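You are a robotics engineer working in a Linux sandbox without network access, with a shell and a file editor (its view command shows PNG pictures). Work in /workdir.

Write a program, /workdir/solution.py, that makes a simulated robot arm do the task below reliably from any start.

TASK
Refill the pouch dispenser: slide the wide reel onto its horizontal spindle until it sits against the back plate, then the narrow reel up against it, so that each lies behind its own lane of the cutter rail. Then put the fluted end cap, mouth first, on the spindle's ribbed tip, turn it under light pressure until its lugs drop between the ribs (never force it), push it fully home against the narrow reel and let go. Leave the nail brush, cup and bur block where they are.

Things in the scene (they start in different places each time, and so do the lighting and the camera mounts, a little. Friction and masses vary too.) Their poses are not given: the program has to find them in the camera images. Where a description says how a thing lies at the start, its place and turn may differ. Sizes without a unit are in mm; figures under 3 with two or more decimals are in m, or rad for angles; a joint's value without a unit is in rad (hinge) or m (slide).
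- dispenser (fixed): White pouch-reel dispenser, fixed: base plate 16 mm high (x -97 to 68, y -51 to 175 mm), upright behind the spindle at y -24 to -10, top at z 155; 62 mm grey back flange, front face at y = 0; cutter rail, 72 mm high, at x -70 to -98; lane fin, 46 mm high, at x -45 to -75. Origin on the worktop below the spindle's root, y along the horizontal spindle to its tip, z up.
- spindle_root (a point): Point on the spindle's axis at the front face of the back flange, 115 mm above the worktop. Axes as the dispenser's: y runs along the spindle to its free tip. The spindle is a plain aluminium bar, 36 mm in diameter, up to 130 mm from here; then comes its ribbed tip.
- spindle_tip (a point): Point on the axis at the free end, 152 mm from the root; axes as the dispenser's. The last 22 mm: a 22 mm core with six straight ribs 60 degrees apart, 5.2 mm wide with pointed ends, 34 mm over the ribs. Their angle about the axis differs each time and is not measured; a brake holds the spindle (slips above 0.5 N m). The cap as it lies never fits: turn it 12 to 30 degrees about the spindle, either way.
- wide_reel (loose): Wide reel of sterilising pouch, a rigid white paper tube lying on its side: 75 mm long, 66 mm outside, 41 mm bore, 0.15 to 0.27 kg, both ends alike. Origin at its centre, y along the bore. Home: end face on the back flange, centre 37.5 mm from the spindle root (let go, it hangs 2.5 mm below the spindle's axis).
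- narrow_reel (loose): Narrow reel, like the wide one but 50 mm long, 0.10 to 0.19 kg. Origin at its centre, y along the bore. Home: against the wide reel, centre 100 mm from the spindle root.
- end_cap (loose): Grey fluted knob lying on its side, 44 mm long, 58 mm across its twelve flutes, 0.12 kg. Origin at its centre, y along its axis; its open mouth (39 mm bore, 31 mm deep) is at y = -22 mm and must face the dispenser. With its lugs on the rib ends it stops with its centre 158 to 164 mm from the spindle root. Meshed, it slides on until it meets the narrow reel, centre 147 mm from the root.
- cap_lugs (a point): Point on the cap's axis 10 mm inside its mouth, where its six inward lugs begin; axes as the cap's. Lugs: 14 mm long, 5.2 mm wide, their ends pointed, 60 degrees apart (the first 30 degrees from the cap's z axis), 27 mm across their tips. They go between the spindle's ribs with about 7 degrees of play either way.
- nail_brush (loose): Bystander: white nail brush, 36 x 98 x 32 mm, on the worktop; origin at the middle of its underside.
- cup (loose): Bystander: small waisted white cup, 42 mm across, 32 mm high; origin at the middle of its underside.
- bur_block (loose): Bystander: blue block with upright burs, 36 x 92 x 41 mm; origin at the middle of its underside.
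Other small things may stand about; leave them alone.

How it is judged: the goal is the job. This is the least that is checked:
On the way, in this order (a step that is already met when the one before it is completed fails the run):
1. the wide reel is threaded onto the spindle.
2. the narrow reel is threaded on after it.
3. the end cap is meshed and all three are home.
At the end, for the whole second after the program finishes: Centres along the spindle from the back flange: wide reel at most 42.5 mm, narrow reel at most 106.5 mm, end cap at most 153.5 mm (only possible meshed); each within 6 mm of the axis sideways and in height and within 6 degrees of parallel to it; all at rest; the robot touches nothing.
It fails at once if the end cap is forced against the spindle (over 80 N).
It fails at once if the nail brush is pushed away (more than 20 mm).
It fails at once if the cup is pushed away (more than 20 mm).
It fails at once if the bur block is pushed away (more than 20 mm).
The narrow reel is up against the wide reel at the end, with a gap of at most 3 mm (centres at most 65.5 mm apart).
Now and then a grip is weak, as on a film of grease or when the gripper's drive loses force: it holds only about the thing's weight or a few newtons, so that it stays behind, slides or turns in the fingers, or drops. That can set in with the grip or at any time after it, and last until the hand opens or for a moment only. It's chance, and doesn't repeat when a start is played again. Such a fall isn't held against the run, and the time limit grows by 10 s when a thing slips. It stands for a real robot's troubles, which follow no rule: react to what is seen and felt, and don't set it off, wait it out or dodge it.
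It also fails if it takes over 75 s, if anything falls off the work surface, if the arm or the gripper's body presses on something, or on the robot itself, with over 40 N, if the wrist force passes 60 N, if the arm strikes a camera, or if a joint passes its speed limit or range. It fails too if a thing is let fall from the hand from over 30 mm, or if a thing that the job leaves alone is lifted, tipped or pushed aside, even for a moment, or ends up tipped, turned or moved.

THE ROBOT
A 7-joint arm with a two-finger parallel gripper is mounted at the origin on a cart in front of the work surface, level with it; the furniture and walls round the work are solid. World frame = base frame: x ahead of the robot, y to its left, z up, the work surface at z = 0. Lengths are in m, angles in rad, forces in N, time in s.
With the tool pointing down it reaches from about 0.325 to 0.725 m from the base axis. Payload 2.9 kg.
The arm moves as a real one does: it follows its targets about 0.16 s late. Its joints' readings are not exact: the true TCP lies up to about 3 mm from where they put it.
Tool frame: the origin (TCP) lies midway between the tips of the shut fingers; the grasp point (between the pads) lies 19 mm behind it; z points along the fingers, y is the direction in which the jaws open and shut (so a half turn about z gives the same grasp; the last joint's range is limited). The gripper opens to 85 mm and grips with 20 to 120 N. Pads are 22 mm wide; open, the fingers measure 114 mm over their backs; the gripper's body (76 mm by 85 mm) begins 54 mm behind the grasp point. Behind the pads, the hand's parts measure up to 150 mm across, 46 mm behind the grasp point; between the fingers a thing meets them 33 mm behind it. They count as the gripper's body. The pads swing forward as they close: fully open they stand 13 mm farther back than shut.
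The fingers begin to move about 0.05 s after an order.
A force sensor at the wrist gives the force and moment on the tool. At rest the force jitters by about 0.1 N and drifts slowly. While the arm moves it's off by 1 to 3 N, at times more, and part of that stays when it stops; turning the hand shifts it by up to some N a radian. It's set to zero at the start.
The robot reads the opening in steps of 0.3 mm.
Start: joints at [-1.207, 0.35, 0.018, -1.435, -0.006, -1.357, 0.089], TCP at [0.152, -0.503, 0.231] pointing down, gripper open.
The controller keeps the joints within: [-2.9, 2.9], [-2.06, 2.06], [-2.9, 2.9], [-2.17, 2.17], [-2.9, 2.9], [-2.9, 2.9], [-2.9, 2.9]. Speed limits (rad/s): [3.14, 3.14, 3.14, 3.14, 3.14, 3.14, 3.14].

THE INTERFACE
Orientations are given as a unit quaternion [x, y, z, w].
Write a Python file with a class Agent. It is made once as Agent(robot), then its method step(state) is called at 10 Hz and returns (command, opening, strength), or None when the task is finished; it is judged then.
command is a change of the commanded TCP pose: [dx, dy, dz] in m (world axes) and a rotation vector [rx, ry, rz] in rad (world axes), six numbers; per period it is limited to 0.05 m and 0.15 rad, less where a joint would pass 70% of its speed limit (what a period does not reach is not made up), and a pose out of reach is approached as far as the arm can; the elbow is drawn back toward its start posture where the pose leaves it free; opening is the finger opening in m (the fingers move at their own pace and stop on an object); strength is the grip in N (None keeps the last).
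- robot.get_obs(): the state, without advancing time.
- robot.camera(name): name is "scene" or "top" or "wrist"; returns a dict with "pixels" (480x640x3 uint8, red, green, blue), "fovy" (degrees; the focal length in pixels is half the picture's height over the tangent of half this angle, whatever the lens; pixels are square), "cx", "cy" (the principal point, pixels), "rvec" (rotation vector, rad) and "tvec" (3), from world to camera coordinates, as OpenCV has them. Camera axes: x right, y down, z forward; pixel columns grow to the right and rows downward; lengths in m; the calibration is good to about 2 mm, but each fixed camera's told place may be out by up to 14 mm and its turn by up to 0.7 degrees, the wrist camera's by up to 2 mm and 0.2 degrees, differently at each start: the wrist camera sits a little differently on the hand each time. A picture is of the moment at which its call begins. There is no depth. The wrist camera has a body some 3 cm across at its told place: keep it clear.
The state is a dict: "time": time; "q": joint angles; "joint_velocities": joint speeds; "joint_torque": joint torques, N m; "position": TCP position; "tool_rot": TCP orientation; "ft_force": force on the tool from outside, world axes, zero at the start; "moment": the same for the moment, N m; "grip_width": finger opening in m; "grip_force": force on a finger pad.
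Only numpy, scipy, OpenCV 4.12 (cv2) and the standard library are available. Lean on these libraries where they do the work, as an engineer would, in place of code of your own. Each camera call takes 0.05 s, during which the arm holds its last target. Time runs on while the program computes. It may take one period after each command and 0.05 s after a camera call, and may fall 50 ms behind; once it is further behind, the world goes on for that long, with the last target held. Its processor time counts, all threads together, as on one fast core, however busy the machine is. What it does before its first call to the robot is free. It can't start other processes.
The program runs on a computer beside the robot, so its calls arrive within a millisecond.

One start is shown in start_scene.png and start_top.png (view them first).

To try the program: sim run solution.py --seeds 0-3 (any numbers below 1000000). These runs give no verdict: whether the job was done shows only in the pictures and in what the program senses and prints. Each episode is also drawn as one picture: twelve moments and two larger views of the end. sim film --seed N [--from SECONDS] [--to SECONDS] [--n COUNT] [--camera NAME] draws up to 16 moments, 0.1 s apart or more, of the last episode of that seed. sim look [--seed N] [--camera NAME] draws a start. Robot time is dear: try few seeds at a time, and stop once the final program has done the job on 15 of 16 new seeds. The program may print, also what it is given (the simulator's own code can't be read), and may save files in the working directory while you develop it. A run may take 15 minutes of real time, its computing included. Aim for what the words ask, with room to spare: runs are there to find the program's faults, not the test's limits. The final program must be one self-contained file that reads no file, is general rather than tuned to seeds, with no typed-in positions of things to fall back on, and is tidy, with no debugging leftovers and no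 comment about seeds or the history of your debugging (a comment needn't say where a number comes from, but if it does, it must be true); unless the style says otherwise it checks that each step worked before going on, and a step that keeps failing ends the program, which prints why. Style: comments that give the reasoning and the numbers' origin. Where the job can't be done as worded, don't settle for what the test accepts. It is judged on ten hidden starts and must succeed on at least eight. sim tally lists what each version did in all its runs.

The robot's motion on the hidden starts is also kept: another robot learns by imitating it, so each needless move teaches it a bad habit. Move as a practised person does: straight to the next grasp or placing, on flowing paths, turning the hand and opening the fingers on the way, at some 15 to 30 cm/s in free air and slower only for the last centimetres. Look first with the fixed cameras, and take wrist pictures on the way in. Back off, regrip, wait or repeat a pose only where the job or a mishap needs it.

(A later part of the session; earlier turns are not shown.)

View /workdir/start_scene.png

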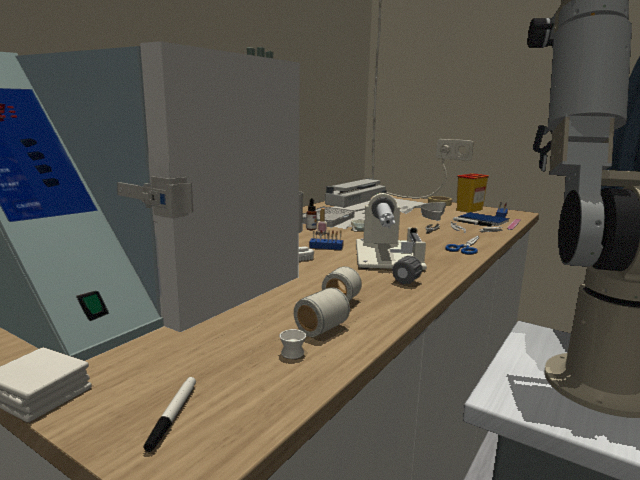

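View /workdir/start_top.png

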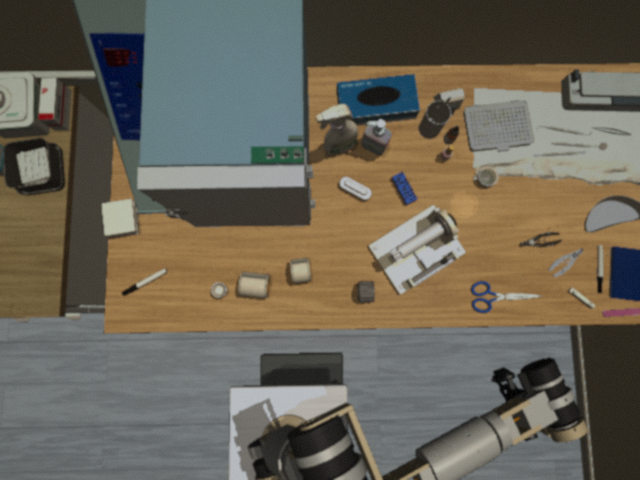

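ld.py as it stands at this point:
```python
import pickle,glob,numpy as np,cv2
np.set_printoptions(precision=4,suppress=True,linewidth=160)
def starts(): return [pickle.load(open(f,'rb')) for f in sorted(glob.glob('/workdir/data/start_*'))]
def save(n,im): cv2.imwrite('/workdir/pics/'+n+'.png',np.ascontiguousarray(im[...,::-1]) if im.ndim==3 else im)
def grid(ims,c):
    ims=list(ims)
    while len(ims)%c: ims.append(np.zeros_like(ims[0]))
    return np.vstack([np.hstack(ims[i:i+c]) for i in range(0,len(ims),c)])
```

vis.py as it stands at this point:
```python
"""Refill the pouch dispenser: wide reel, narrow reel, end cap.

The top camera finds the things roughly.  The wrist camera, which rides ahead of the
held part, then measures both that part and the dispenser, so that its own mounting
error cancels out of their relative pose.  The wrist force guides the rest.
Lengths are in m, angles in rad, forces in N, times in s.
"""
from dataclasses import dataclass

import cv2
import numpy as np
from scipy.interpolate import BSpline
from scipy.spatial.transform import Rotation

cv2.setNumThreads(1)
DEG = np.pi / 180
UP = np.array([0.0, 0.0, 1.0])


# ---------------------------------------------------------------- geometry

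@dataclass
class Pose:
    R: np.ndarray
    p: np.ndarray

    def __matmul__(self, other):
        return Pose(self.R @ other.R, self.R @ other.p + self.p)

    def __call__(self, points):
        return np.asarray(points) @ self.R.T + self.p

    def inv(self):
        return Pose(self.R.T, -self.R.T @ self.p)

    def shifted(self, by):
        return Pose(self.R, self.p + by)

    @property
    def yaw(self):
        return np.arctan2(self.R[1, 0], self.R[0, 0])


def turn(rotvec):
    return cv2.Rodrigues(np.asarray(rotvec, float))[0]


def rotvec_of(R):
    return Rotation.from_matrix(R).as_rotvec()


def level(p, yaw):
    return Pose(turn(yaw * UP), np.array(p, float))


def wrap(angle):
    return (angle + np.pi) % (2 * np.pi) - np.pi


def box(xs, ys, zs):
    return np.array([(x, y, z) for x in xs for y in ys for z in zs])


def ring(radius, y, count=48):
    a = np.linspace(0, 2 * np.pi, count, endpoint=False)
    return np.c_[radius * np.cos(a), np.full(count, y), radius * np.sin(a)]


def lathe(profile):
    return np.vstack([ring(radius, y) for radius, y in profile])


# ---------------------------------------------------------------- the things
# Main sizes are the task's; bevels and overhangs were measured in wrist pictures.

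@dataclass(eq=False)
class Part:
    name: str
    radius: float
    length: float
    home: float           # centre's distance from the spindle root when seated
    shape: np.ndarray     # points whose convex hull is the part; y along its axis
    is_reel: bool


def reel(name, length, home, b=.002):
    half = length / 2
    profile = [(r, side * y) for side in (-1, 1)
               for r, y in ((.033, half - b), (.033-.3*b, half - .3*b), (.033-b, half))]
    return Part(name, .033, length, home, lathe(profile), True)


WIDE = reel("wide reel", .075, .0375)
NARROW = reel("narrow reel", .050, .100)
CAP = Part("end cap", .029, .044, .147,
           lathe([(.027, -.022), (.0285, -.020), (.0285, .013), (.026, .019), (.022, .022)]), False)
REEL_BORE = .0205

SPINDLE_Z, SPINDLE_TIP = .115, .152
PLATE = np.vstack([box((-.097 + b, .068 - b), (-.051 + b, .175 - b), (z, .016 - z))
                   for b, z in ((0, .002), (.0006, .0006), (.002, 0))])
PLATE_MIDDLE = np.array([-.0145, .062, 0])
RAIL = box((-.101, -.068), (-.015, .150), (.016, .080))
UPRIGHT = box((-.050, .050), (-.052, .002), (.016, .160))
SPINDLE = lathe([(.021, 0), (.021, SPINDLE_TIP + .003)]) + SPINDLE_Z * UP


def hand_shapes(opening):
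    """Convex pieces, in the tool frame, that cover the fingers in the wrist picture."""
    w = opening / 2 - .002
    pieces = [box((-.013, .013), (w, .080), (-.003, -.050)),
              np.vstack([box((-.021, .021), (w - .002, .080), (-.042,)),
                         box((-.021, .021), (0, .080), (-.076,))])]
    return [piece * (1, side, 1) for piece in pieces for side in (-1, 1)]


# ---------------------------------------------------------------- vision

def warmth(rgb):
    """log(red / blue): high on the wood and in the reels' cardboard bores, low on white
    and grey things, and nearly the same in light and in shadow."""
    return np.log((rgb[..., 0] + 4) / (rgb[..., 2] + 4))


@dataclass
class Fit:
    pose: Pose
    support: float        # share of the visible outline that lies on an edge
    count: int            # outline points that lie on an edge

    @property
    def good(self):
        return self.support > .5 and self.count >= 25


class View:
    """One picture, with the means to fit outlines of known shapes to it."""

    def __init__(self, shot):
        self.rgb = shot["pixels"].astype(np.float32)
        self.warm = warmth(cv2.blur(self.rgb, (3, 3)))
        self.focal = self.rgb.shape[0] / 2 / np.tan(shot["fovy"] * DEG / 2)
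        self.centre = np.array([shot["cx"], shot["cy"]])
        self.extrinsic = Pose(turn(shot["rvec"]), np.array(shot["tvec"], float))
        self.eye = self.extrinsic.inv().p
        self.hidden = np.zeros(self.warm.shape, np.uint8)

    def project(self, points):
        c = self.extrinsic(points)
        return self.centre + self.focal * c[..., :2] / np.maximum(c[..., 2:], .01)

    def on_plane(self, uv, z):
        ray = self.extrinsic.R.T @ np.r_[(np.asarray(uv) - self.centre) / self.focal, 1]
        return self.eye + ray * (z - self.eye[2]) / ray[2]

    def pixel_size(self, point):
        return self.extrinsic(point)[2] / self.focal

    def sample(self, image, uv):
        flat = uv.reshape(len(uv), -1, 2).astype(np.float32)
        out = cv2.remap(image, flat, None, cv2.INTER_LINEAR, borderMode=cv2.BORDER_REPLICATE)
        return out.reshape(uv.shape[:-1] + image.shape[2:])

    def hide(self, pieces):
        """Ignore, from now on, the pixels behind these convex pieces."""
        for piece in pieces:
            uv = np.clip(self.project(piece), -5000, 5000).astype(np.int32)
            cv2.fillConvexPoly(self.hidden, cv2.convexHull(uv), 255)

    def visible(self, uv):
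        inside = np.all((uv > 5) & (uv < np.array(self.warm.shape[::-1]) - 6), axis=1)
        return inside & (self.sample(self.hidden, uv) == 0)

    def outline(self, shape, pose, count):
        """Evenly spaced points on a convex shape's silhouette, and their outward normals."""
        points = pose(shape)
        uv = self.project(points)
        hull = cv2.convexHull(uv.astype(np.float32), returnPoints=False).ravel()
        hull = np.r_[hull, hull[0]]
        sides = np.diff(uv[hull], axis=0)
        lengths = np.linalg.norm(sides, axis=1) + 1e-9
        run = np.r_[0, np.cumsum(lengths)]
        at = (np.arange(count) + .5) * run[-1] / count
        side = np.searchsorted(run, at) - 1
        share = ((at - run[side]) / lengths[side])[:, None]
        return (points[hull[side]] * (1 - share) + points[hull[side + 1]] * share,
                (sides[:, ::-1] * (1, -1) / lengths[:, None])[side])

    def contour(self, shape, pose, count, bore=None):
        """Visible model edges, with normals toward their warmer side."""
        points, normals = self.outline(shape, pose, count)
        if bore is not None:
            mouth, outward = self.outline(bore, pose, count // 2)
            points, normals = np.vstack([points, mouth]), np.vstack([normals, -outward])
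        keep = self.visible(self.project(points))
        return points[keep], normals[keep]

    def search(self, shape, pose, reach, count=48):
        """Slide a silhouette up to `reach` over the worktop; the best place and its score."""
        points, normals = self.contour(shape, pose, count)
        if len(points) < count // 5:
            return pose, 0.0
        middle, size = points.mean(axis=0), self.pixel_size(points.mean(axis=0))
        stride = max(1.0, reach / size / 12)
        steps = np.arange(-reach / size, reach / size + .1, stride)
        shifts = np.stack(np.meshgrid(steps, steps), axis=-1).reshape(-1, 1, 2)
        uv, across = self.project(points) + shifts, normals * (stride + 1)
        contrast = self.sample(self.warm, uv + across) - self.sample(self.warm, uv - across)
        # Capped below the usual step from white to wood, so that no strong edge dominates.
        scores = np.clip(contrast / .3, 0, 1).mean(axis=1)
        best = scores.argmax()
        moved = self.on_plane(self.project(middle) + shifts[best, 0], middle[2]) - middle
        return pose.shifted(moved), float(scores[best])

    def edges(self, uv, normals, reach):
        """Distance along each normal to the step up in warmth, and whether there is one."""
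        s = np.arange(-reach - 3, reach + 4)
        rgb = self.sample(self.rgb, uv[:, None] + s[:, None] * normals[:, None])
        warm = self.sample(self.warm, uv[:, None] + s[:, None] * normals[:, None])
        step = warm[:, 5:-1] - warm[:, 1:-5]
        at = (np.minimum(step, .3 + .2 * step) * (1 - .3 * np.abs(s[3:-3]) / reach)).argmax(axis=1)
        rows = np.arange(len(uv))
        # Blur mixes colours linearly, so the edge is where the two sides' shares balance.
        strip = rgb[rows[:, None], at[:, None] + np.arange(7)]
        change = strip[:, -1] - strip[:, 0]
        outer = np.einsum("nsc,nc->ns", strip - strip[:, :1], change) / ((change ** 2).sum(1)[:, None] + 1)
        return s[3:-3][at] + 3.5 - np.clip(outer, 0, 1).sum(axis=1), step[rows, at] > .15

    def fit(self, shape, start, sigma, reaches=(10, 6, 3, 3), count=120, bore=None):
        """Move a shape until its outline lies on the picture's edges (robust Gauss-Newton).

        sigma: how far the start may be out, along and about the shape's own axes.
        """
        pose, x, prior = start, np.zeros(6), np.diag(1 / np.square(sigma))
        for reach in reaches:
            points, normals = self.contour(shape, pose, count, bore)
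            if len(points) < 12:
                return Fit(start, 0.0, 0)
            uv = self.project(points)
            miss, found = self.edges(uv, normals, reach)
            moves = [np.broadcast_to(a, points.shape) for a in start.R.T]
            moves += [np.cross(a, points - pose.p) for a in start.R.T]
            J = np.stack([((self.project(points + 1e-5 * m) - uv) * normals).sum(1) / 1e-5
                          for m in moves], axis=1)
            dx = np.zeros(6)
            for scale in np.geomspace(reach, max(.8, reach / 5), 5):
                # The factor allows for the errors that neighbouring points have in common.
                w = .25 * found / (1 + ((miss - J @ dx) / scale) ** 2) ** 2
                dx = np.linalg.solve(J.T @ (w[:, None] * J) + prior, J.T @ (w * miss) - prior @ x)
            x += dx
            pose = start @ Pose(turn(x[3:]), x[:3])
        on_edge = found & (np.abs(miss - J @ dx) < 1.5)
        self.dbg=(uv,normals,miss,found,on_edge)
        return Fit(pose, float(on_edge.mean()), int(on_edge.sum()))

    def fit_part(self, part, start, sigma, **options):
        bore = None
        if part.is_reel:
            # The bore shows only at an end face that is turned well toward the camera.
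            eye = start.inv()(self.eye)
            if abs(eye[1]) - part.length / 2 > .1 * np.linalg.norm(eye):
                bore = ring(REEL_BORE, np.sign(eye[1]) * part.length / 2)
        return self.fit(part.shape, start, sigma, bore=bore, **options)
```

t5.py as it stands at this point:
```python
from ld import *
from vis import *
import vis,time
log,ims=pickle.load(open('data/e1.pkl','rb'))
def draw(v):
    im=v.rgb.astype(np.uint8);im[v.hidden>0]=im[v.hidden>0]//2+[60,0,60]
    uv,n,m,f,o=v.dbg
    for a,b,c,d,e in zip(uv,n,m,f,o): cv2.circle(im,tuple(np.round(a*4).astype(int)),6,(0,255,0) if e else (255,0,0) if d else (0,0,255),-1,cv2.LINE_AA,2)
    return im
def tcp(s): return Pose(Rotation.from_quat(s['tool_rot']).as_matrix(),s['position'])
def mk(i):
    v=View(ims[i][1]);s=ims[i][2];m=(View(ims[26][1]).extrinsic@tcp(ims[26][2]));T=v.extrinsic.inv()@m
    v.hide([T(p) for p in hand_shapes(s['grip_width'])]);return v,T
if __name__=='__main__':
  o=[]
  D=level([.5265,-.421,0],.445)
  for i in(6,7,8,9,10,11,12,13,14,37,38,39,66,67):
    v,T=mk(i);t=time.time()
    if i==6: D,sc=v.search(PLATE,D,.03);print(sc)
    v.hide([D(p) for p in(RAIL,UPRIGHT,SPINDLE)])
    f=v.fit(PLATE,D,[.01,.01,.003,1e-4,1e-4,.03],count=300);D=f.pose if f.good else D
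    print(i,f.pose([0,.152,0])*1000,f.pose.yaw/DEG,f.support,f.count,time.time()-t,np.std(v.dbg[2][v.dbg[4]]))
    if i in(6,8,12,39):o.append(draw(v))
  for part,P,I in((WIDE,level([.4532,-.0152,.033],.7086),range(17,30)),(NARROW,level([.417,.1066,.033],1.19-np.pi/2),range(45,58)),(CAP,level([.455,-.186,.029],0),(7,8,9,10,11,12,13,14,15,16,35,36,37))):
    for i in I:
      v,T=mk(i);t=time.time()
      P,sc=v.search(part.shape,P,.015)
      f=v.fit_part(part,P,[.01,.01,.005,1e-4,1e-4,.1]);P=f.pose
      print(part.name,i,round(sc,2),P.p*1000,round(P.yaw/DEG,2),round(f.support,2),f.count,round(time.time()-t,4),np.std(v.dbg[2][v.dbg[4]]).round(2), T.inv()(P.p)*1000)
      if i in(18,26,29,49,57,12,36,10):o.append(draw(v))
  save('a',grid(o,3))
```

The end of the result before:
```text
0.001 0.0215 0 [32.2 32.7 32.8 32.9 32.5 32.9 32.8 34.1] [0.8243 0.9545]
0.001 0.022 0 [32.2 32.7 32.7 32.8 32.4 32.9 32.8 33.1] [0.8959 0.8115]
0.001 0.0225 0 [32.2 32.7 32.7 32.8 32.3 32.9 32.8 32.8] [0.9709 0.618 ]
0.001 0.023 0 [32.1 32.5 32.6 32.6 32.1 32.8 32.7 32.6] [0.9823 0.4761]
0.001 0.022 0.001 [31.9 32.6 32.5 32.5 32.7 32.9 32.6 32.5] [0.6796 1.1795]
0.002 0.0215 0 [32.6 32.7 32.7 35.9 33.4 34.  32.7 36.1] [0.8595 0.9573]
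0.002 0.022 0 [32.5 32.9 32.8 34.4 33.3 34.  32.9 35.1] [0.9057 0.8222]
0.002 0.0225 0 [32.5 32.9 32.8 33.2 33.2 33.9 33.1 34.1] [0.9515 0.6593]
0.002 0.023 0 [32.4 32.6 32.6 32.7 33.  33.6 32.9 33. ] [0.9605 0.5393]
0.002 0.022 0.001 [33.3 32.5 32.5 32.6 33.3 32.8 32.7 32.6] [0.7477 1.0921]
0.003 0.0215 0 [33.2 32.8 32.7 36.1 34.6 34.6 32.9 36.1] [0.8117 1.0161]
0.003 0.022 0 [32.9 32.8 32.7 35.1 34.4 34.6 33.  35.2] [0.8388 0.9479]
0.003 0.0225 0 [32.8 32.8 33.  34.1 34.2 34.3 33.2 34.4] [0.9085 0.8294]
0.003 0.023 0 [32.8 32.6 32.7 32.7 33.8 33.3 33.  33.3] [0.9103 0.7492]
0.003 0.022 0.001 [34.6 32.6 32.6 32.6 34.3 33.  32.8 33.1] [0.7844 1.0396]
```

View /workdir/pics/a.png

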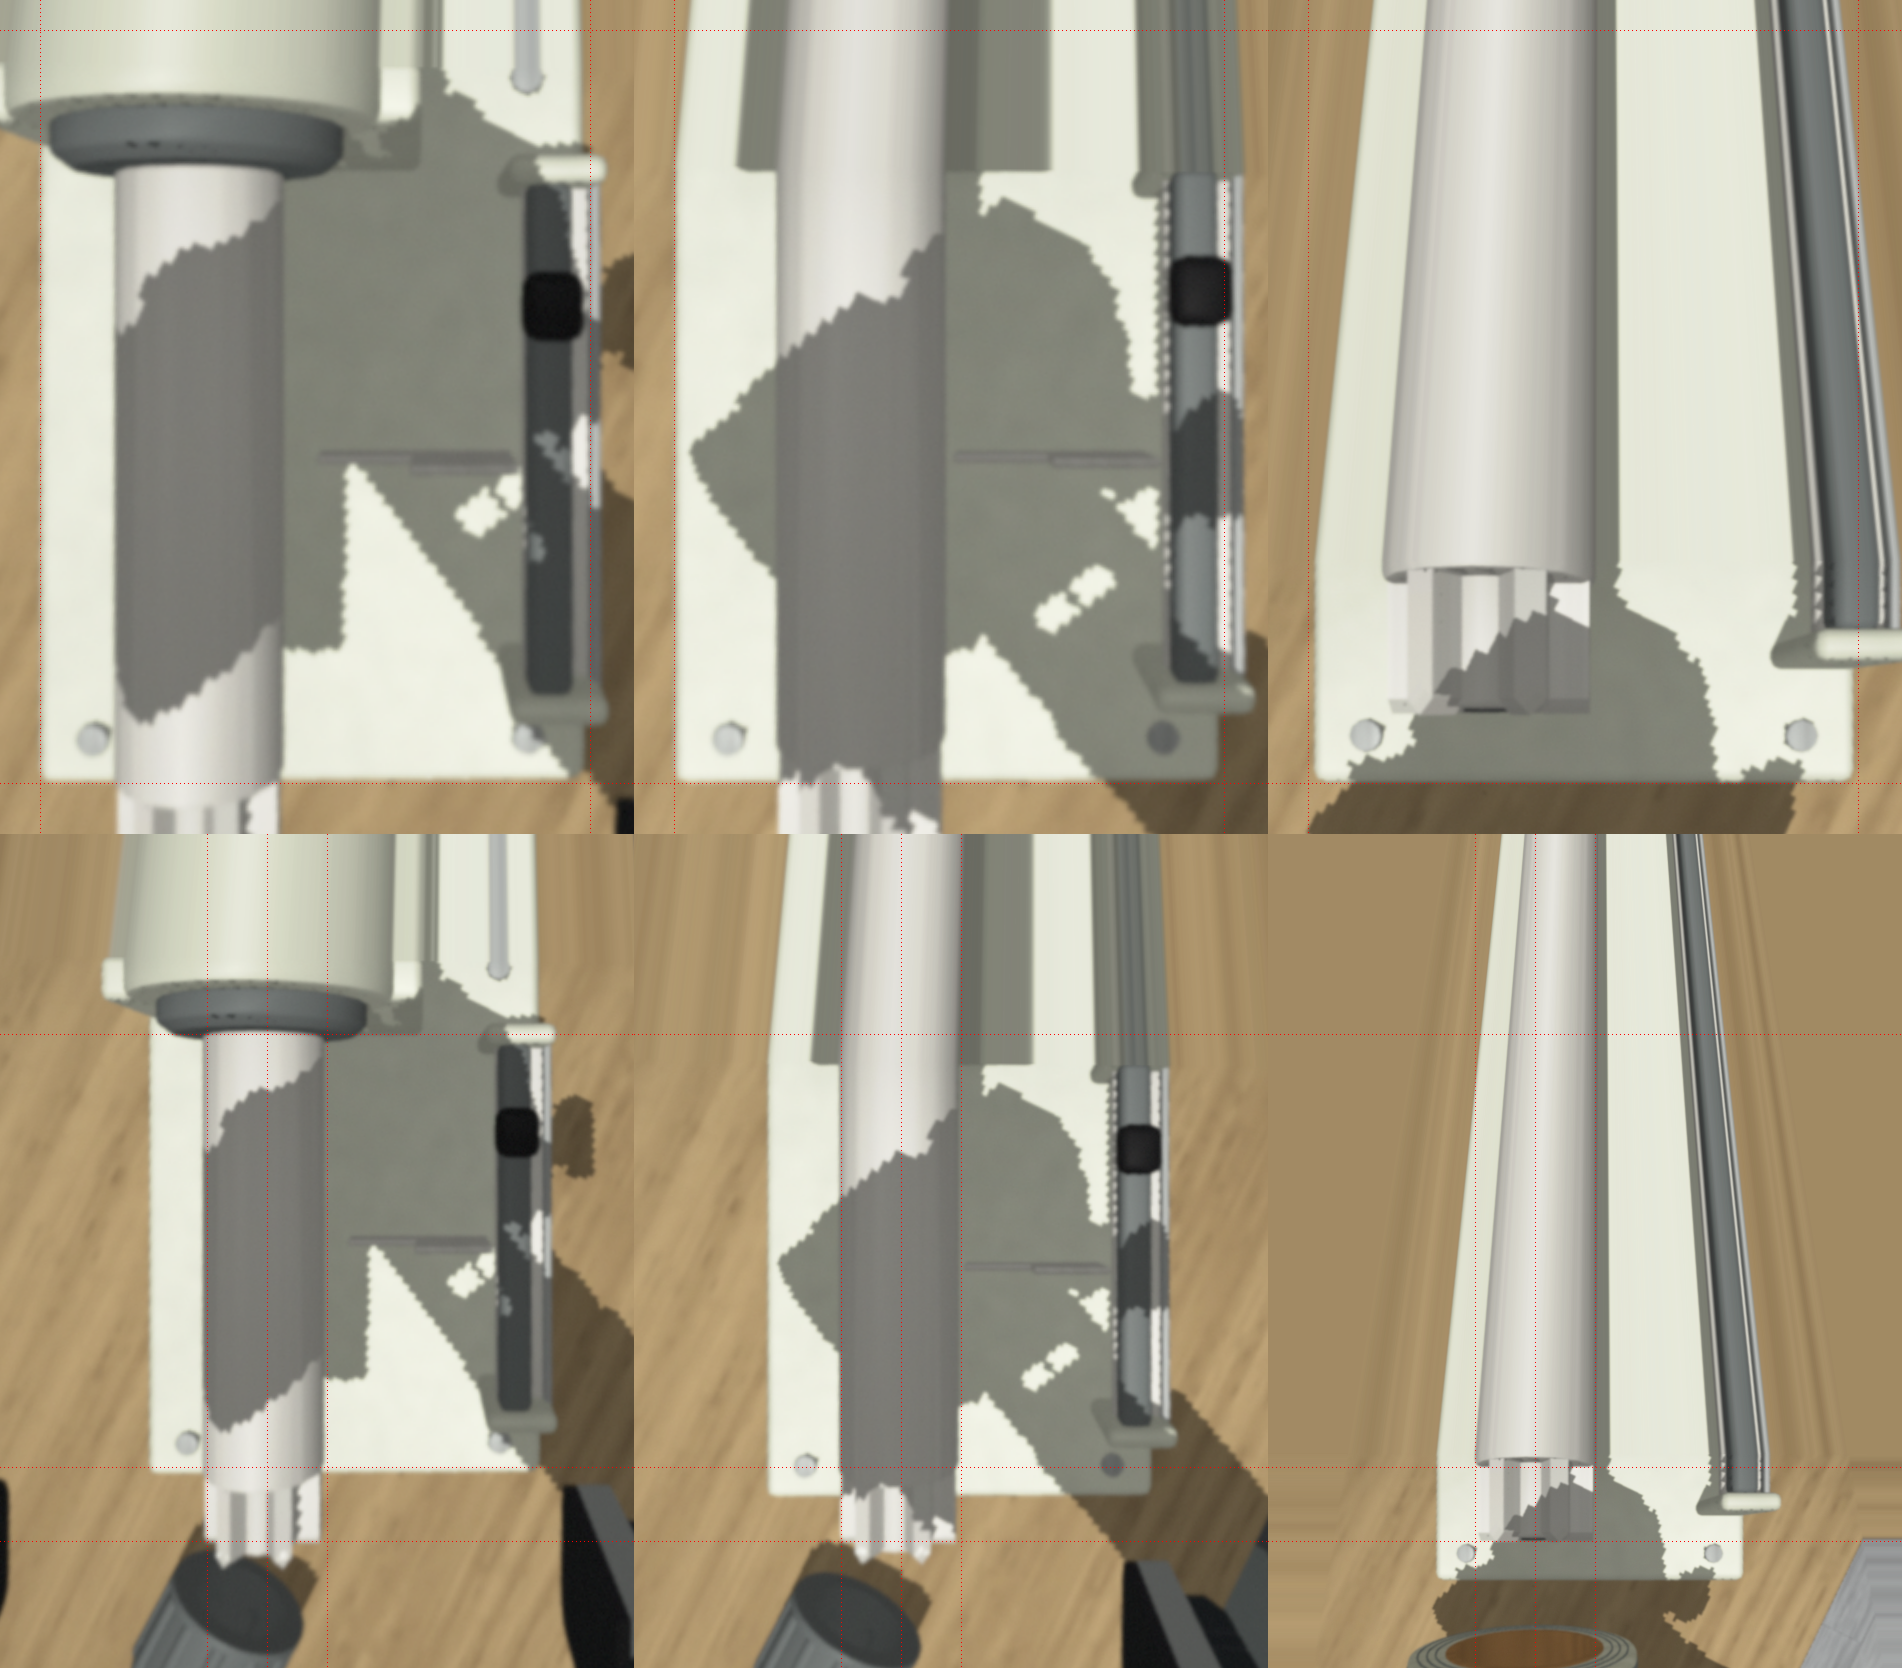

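```bash
cd /workdir; python3 - <<'E'
s=open('vis.py').read()
s=s.replace('''def reel(name, length, home, b=.002):
    half = length / 2
    profile = [(r, side * y) for side in (-1, 1)
               for r, y in ((.033, half - b), (.033-.3*b, half - .3*b), (.033-b, half))]
''','''def reel(name, length, home):
    half = length / 2
    profile = [(r, side * y) for side in (-1, 1) for r, y in ((.033, half - .0007), (.0323, half))]
''').replace("REEL_BORE = .0205","REEL_MOUTH = .023         # the 41 mm bore is chamfered out to 46 mm").replace("REEL_BORE","REEL_MOUTH")
s=s.replace('''(z, .016 - z))
                   for b, z in ((0, .002), (.0006, .0006), (.002, 0))])''','''(z, .014 - z))
                   for b, z in ((0, .0025), (.0007, .0007), (.0025, 0))])''')
s=s.replace('''    w = opening / 2 - .002
    pieces = [box((-.013, .013), (w, .080), (-.003, -.050)),
              np.vstack([box((-.021, .021), (w - .002, .080), (-.042,)),
                         box((-.021, .021), (0, .080), (-.076,))])]
''','''    w = opening / 2 - .001
    pieces = [box((-.012, .012), (w, w + .018), (-.004, -.046)),
              box((-.014, .014), (w, w + .036), (-.046, -.060)),
              np.vstack([box((-.020, .020), (w + .001, w + .010), (-.052,)),
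                         box((-.020, .020), (.006, .020), (-.095,))])]
''')
s=s.replace("RAIL = box((-.101, -.068), (-.015, .150), (.016, .080))","RAIL = box((-.099, -.069), (-.006, .143), (.016, .076))")
s+='''

def blob_centres(view, z, smallest, largest):
    """Places within the arm's reach where something that is not wood has this half-width."""
    wood = np.percentile(view.warm[::4, ::4], 85)
    solid = ((view.warm < wood - .25) & (view.hidden == 0)).astype(np.uint8)
    size = view.pixel_size(view.on_plane(view.centre, z))
    for hole in cv2.findContours(solid, cv2.RETR_LIST, cv2.CHAIN_APPROX_SIMPLE)[0]:
        if cv2.contourArea(hole) * size ** 2 < np.pi * .025 ** 2:   # a reel's bore
            cv2.drawContours(solid, [hole], 0, 1, cv2.FILLED)
    depth = cv2.distanceTransform(solid, cv2.DIST_L2, 5) * size
    window = np.ones((int(1.5 * smallest / size) | 1,) * 2, np.uint8)
    peaks = (depth == cv2.dilate(depth, window)) & (depth > smallest) & (depth < largest)
    centres = cv2.connectedComponentsWithStats(cv2.dilate(peaks.astype(np.uint8), window))[3][1:]
    places = [view.on_plane(uv, z) for uv in centres]
    return [p for p in places if .30 < np.hypot(*p[:2]) < .73]


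def flat(place, angle):
    """Prior for a thing that rests on the worktop."""
    return [place, place, 1e-4, 1e-4, 1e-4, angle]


def find_dispenser(view):
    best, best_score = None, .45
    for place in blob_centres(view, 0, .065, .110):
        for yaw in np.arange(0, np.pi, 7.5 * DEG):
            pose, score = view.search(PLATE, level(place, yaw) @ level(-PLATE_MIDDLE, 0), .03)
            if score > best_score:
                best, best_score = pose, score
    if best is None:
        return None
    pose = view.fit(PLATE, best, flat(.01, .1), reaches=(5, 3, 2)).pose
    # The plate looks the same after a half turn; the dark flange and cutter rail do not.
    turned = pose @ level(PLATE_MIDDLE, np.pi) @ level(-PLATE_MIDDLE, 0)
    dark = np.vstack([box(np.linspace(-.02, .02, 10), (-.004,), (.140,)),
                      box((-.080,), np.linspace(.01, .12, 10), (.070,))])
    shade=[view.sample(view.rgb, view.project(d(dark))).mean() for d in (pose,turned)]
    view.dbg2=(best_score,min(shade)/max(shade))
    return min((pose, turned), key=lambda d: view.sample(view.rgb, view.project(d(dark))).mean())


def tone(view, part, pose):
    """How bright the middle of a part is, relative to the ground around it."""
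    rim = view.project(view.outline(part.shape, pose, 24)[0])
    middle = rim.mean(axis=0)
    inner, outer = (np.median(view.sample(view.rgb[..., 1], middle + k * (rim - middle))) for k in (.5, 1.3))
    return inner / outer


def find_part(view, part):
    """The best match for a part that lies on its side on the worktop, or None."""
    matches = []
    for place in blob_centres(view, part.radius, .016, .042):
        tries = [view.search(part.shape, level(place, yaw), .008, count=32)
                 for yaw in np.arange(0, np.pi, 15 * DEG)]
        pose, score = max(tries, key=lambda t: t[1])
        matches.append((round(score,2), round(tone(view,part,pose),2), pose))
    return sorted(matches,key=lambda m:-m[0])
'''
open('vis.py','w').write(s)
E
cat > t7.py <<'E'
from ld import *
from vis import *
import time
o=[]
for d in starts():
    t=time.time();v=View(d['top']);D=find_dispenser(v);im=d['top']['pixels'].copy()
    print(D.p,D.yaw/DEG,v.dbg2,time.time()-t,len(blob_centres(v,.033,.016,.042)))
    for part in(WIDE,NARROW,CAP):
        m=find_part(v,part);print('   ',part.name,[(a,float(b),(c.p[:2]*1000).astype(int).tolist(),int(c.yaw/DEG)) for a,b,c in m[:3]])
    print(time.time()-t)
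E
python3 t7.py; sed -i 's/^  for part,P,I/  for part,P,I/' t5.py; python3 t5.py | head -40
```

View /workdir/pics/a.png

```text
[ 0.5563 -0.4161  0.    ] 44.89996620674118 (0.9149560928344727, np.float32(0.42783803)) 0.04404950141906738 7
    wide reel [(0.99, 1.4700000286102295, [422, 12], 0), (0.69, 0.9100000262260437, [372, -513], 74), (0.61, 1.3300000429153442, [429, -193], 149)]
    narrow reel [(0.99, 1.5399999618530273, [423, -198], 149), (0.8, 0.7599999904632568, [477, -71], 0), (0.7, 0.8299999833106995, [380, -516], 14)]
    end cap [(1.0, 0.800000011920929, [478, -68], 0), (0.87, 1.6699999570846558, [423, -201], 149), (0.76, 0.5299999713897705, [667, -281], 29)]
0.14157748222351074
[ 0.5253 -0.4181  0.    ] 25.515293248380782 (0.8395379185676575, np.float32(0.44148758)) 0.038522958755493164 6
    wide reel [(1.0, 1.600000023841858, [452, -15], 45), (0.71, 0.8700000047683716, [384, -538], 74), (0.61, 1.6200000047683716, [417, 109], 74)]
    narrow reel [(0.99, 1.690000057220459, [417, 106], 165), (0.78, 0.6899999976158142, [456, -186], 0), (0.69, 0.8299999833106995, [392, -536], 14)]
    end cap [(1.0, 0.7400000095367432, [456, -183], 0), (0.86, 1.7699999809265137, [417, 107], 165), (0.64, 0.8500000238418579, [392, -535], 59)]
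0.13283491134643555
[ 0.5029 -0.4826 -0.    ] 37.59110645611584 (0.8509150147438049, np.float32(0.5034896)) 0.034227848052978516 6
    wide reel [(1.0, 1.6299999952316284, [471, -182], 0), (0.68, 0.949999988079071, [383, -548], 119), (0.63, 1.5800000429153442, [484, -58], 0)]
    narrow reel [(0.99, 1.6699999570846558, [484, -66], 0), (0.8, 0.8500000238418579, [468, 55], 29), (0.67, 1.6299999952316284, [471, -190], 0)]
    end cap [(1.0, 0.9100000262260437, [469, 58], 29), (0.86, 1.690000057220459, [484, -66], 0), (0.65, 1.659999966621399, [646, -167], 135)]
0.11798286437988281
[ 0.5228 -0.468  -0.    ] 27.73436510633373 (0.8196476101875305, np.float32(0.50693244)) 0.030689716339111328 6
    wide reel [(1.0, 1.2999999523162842, [449, -54], 0), (0.69, 0.8999999761581421, [392, -536], 74), (0.62, 1.149999976158142, [439, -183], 149)]
    narrow reel [(1.0, 1.3899999856948853, [434, -188], 149), (0.74, 1.3600000143051147, [449, -66], 0), (0.69, 0.7099999785423279, [451, 107], 29)]
    end cap [(1.0, 0.7200000286102295, [451, 108], 14), (0.84, 1.5, [434, -189], 149), (0.67, 0.8700000047683716, [400, -533], 0)]
0.11247587203979492
[ 0.5107 -0.4151 -0.    ] 31.244753925681458 (0.9171403050422668, np.float32(0.5448991)) 0.02935957908630371 7
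    wide reel [(0.97, 1.409999966621399, [422, -22], 165), (0.69, 0.8999999761581421, [378, -530], 119), (0.61, 0.5600000023841858, [652, -276], 105)]
    narrow reel [(0.99, 1.4500000476837158, [414, 101], 165), (0.77, 1.5700000524520874, [419, -20], 90), (0.72, 0.8199999928474426, [369, -535], 165)]
    end cap [(1.0, 0.75, [469, -163], 29), (0.98, 1.5700000524520874, [411, 102], 165), (0.82, 0.5, [641, -270], 14)]
0.12166190147399902
[ 0.4948 -0.4018 -0.    ] 27.125814968916135 (0.8811616897583008, np.float32(0.5163253)) 0.029630661010742188 6
    wide reel [(0.99, 1.409999966621399, [460, 48], 165), (0.68, 0.949999988079071, [367, -524], 119), (0.61, 1.25, [452, -162], 165)]
    narrow reel [(1.0, 1.409999966621399, [452, -151], 165), (0.78, 1.6399999856948853, [460, 51], 90), (0.67, 0.8399999737739563, [359, -526], 165)]
    end cap [(1.0, 0.7200000286102295, [434, -39], 0), (0.99, 1.4700000286102295, [452, -154], 165), (0.74, 1.2799999713897705, [631, -178], 135)]
0.1122591495513916
[ 0.5857 -0.4263  0.    ] 33.825496534940456 (0.8309230208396912, np.float32(0.60303867)) 0.027323246002197266 6
    wide reel [(0.98, 1.3300000429153442, [499, -107], 0), (0.71, 0.8799999952316284, [383, -546], 74), (0.6, 1.2799999713897705, [394, -149], 0)]
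    narrow reel [(0.99, 1.4199999570846558, [394, -157], 0), (0.74, 0.7699999809265137, [509, -3], 14), (0.71, 1.440000057220459, [499, -107], 90)]
    end cap [(1.0, 0.800000011920929, [509, 0], 14), (0.85, 1.5299999713897705, [391, -158], 0), (0.63, 0.7900000214576721, [391, -545], 0)]
0.10626482963562012
[ 0.547 -0.432  0.   ] 30.90894765670127 (0.9338324666023254, np.float32(0.4352142)) 0.02982950210571289 6
    wide reel [(1.0, 1.590000033378601, [398, -231], 29), (0.7, 0.8999999761581421, [387, -536], 74), (0.62, 1.4900000095367432, [417, -82], 59)]
    narrow reel [(1.0, 1.6399999856948853, [420, -84], 149), (0.74, 0.699999988079071, [428, 11], 14), (0.74, 1.6399999856948853, [393, -223], 29)]
    end cap [(1.0, 0.75, [428, 14], 14), (0.93, 1.75, [417, -84], 149), (0.74, 0.8700000047683716, [398, -538], 0)]
0.11199164390563965
[ 0.5695 -0.426  -0.    ] 41.63995066096216 (0.8540194034576416, np.float32(0.5798969)) 0.029104948043823242 6
    wide reel [(0.99, 1.3799999952316284, [457, -38], 0), (0.7, 0.9300000071525574, [380, -542], 74), (0.62, 1.350000023841858, [379, -239], 149)]
    narrow reel [(1.0, 1.4199999570846558, [385, -231], 149), (0.81, 0.7699999809265137, [467, 64], 0), (0.81, 1.5499999523162842, [455, -37], 90)]
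    end cap [(1.0, 0.8799999952316284, [471, 65], 0), (0.98, 1.5099999904632568, [385, -231], 149), (0.72, 1.4700000286102295, [455, -23], 0)]
0.11903595924377441
[ 0.5645 -0.4565  0.    ] 41.106396529164535 (0.8123053908348083, np.float32(0.5681372)) 0.030276775360107422 6
    wide reel [(1.0, 1.5399999618530273, [425, 125], 29), (0.71, 0.800000011920929, [392, -533], 74), (0.64, 1.399999976158142, [477, -104], 59)]
    narrow reel [(1.0, 1.5399999618530273, [477, -104], 149), (0.82, 1.7100000381469727, [422, 125], 119), (0.71, 0.8100000023841858, [386, -244], 0)]
    end cap [(1.0, 0.8500000238418579, [389, -242], 0), (0.94, 1.659999966621399, [474, -105], 149), (0.69, 1.4700000286102295, [683, -180], 119)]
0.12118983268737793
[ 0.5658 -0.4343 -0.    ] 28.668895362487536 (0.9040031433105469, np.float32(0.5077357)) 0.02927851676940918 6
    wide reel [(0.99, 1.4500000476837158, [459, -14], 45), (0.7, 0.9300000071525574, [379, -525], 119), (0.61, 1.3200000524520874, [490, -142], 165)]
    narrow reel [(1.0, 1.4500000476837158, [487, -151], 165), (0.72, 1.409999966621399, [467, -25], 45), (0.71, 0.800000011920929, [475, 101], 45)]
    end cap [(1.0, 0.8299999833106995, [476, 104], 45), (0.79, 1.5700000524520874, [488, -151], 165), (0.73, 0.8500000238418579, [388, -532], 45)]
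0.11342740058898926
[ 0.4907 -0.4631 -0.    ] 26.587772320048074 (0.8266830444335938, np.float32(0.39291364)) 0.034113407135009766 7
    wide reel [(0.99, 1.6399999856948853, [398, -159], 0), (0.73, 0.6800000071525574, [364, -538], 74), (0.59, 0.6899999976158142, [654, -316], 149)]
    narrow reel [(0.98, 1.5499999523162842, [428, 111], 165), (0.82, 0.6399999856948853, [442, -24], 29), (0.73, 0.699999988079071, [359, -537], 165)]
    end cap [(1.0, 0.699999988079071, [442, -21], 29), (0.9, 1.75, [426, 111], 165), (0.72, 0.7900000214576721, [375, -542], 165)]
0.14090704917907715
[ 0.5642 -0.3824 -0.    ] 29.12755773412012 (0.919896125793457, np.float32(0.44172317)) 0.03194022178649902 6
    wide reel [(1.0, 1.5199999809265137, [490, 82], 0), (0.71, 0.8399999737739563, [379, -525], 74), (0.61, 1.440000057220459, [423, -180], 0)]
    narrow reel [(0.98, 1.5399999618530273, [423, -172], 0), (0.75, 1.559999942779541, [490, 90], 0), (0.7, 0.6700000166893005, [488, -50], 0)]
    end cap [(1.0, 0.7099999785423279, [488, -47], 0), (0.85, 1.6399999856948853, [423, -175], 0), (0.7, 1.5199999809265137, [688, -152], 165)]
0.12293815612792969
[ 0.5914 -0.4026  0.    ] 30.961726809950086 (0.9014401435852051, np.float32(0.5303355)) 0.033780574798583984 6
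    wide reel [(0.99, 1.4600000381469727, [435, 103], 0), (0.7, 0.9200000166893005, [393, -527], 74), (0.61, 1.340000033378601, [502, -37], 14)]
    narrow reel [(1.0, 1.4199999570846558, [504, -45], 14), (0.75, 1.4700000286102295, [438, 114], 0), (0.74, 0.7599999904632568, [494, -147], 0)]
    end cap [(1.0, 0.800000011920929, [494, -147], 14), (0.83, 1.4900000095367432, [505, -45], 14), (0.67, 1.659999966621399, [672, -135], 135)]
0.1184232234954834
[ 0.5571 -0.4335 -0.    ] 43.52966132300608 (0.8946408629417419, np.float32(0.5967975)) 0.029241085052490234 6
    wide reel [(1.0, 1.7799999713897705, [404, -97], 14), (0.7, 0.8199999928474426, [381, -525], 74), (0.63, 1.6100000143051147, [402, -205], 135)]
    narrow reel [(1.0, 1.7200000286102295, [394, -210], 135), (0.76, 0.7799999713897705, [506, 106], 14), (0.72, 0.800000011920929, [376, -525], 165)]
    end cap [(1.0, 0.8199999928474426, [510, 109], 0), (0.78, 1.7400000095367432, [400, -219], 45), (0.72, 0.8299999833106995, [392, -525], 0)]
0.11143207550048828
[ 0.5702 -0.3839 -0.    ] 27.080354958564666 (0.8632810115814209, np.float32(0.6090157)) 0.029568195343017578 6
    wide reel [(0.98, 1.3700000047683716, [425, -58], 0), (0.68, 0.9300000071525574, [384, -526], 119), (0.6, 1.350000023841858, [432, 115], 14)]
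    narrow reel [(1.0, 1.3300000429153442, [437, 104], 14), (0.76, 1.4900000095367432, [423, -56], 90), (0.69, 0.7900000214576721, [394, -157], 14)]
    end cap [(1.0, 0.8299999833106995, [397, -155], 14), (0.98, 1.4900000095367432, [437, 107], 14), (0.73, 0.8700000047683716, [373, -532], 0)]
0.1162111759185791
1.0
6 [ 459.1573 -275.1059    0.0722] 25.627884644036893 1.0 57 0.006777763366699219 0.4170563729753815
7 [ 457.4122 -275.176     0.0966] 25.704981859619387 1.0 57 0.009970426559448242 0.3353884566702957
8 [ 456.2254 -274.3555   -1.9317] 25.73810666977278 0.991304347826087 114 0.004422903060913086 0.27595890966011805
9 [ 455.6891 -273.8586   -2.8461] 25.741466693483613 0.9811320754716981 104 0.004305601119995117 0.23609256732886724
10 [ 455.7684 -274.4589   -2.3206] 25.702124204524598 1.0 110 0.004136085510253906 0.26249617013882315
11 [ 455.3176 -275.0145   -1.9899] 25.65025385148538 1.0 93 0.0038356781005859375 0.31374922503243496
12 [ 455.0777 -275.2888   -2.079 ] 25.734636921705846 0.9904761904761905 104 0.003949642181396484 0.36866845152085964
13 [ 455.0521 -275.3557   -2.0051] 25.707480199891993 0.9711538461538461 101 0.003939628601074219 0.297064650083219
14 [ 454.6091 -275.5398   -2.0669] 25.662707253775302 0.989247311827957 92 0.0034685134887695312 0.3240079498572626
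37 [ 454.297  -276.7262   -1.1073] 25.7347319190564 0.9390243902439024 77 0.003627777099609375 0.3798233400011287
38 [ 454.6015 -276.655    -0.8199] 25.62147326851655 0.9777777777777777 88 0.0035512447357177734 0.3488726060281873
39 [ 454.5603 -276.6311   -0.8466] 25.630706038883606 0.9775280898876404 87 0.003784656524658203 0.3132572789328632
66 [ 454.5511 -276.5783   -0.9088] 25.601727087878487 0.978021978021978 89 0.004009723663330078 0.3384309556647787
67 [ 454.4981 -276.6011   -0.8821] 25.600426911242295 0.9777777777777777 88 0.004011631011962891 0.3128719327014125
wide reel 17 0.93 [444.7141 -11.8533  32.7597] 40.19 0.97 175 0.0067 0.5 [-23.7928  -8.3436 105.8365]
wide reel 18 0.94 [444.4041 -11.7384  31.6432] 40.13 0.94 169 0.0066 0.64 [-10.4684   3.2468 101.4313]
wide reel 19 0.94 [444.4663 -11.8687  31.9596] 40.14 0.96 172 0.007 0.61 [-10.7206   2.3287  96.6675]
wide reel 20 0.96 [444.506  -12.4243  32.3276] 40.02 0.96 173 0.0073 0.47 [-10.6705   4.2803  66.2907]
wide reel 21 0.99 [444.5538 -12.8223  32.6465] 40.1 0.99 167 0.0056 0.42 [-9.5906  3.7354 46.0107]
wide reel 22 0.98 [444.5688 -12.8797  32.6686] 40.06 0.98 166 0.0049 0.39 [-8.9015  2.9343 43.373 ]
wide reel 23 0.99 [444.5639 -13.0578  32.7615] 40.08 0.99 157 0.0047 0.38 [-9.7571  4.4887 32.7198]
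wide reel 24 0.99 [444.5206 -13.3184  32.6731] 40.09 0.98 141 0.0044 0.36 [-9.0229  4.1379 12.716 ]
wide reel 25 0.98 [444.3691 -13.5369  32.2835] 40.32 0.99 132 0.0054 0.42 [-8.7445  4.2744 -4.8475]
wide reel 26 0.96 [444.3207 -13.6124  32.099 ] 40.32 0.97 126 0.0064 0.49 [ -8.629    4.2705 -11.295 ]
wide reel 27 0.89 [445.4968 -12.7014  32.456 ] 40.96 0.99 108 0.0052 0.45 [ -7.4628   0.442  -12.625 ]
wide reel 28 0.94 [447.1651 -12.7953  32.521 ] 41.14 0.99 108 0.0061 0.43 [ -7.4437   0.4717 -12.3781]
wide reel 29 0.91 [447.1858 -12.7734  32.5189] 41.15 0.99 108 0.0056 0.43 [ -7.4542   0.47   -12.3414]
narrow reel 45 0.96 [408.9065 106.3614  31.811 ] -21.64 0.96 173 0.0066 0.55 [ -7.0408  17.7688 103.2843]
narrow reel 46 0.91 [409.0443 106.2201  31.8409] -21.57 0.99 178 0.0062 0.61 [  0.9292  10.4166 102.1486]
narrow reel 47 0.92 [409.0137 106.1459  31.9945] -21.52 0.99 178 0.0054 0.63 [ 1.8023  9.2871 98.7494]
narrow reel 48 0.95 [408.959  105.6732  32.4313] -21.73 1.0 180 0.006 0.46 [ 2.0399  8.6335 66.6635]
narrow reel 49 0.99 [408.9274 105.397   32.5811] -21.84 0.99 179 0.0073 0.4 [ 2.1179  8.3605 46.1753]
narrow reel 50 0.98 [408.9138 105.3771  32.6007] -21.86 1.0 180 0.0076 0.38 [ 2.4302  8.2525 43.9868]
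narrow reel 51 0.99 [408.8769 105.2587  32.6388] -21.84 1.0 180 0.0076 0.41 [ 2.203   8.6127 32.5961]
narrow reel 52 1.0 [408.8462 105.055   32.7209] -21.89 0.99 165 0.0071 0.4 [ 2.6948  8.3725 12.6999]
narrow reel 53 0.98 [408.7643 104.8812  32.7329] -21.88 0.94 131 0.0068 0.44 [ 2.9771  8.3358 -5.2224]
narrow reel 54 0.96 [408.7935 104.8796  32.4377] -21.88 0.97 129 0.0061 0.43 [  3.0295   8.3415 -11.5021]
narrow reel 55 0.79 [415.7505 101.9384  32.6335] -21.57 0.97 114 0.006 0.42 [  2.9817   0.3369 -12.1073]
narrow reel 56 1.0 [417.1515 102.3262  32.6333] -21.59 0.98 116 0.0058 0.49 [  2.9792   0.3348 -11.7855]
```

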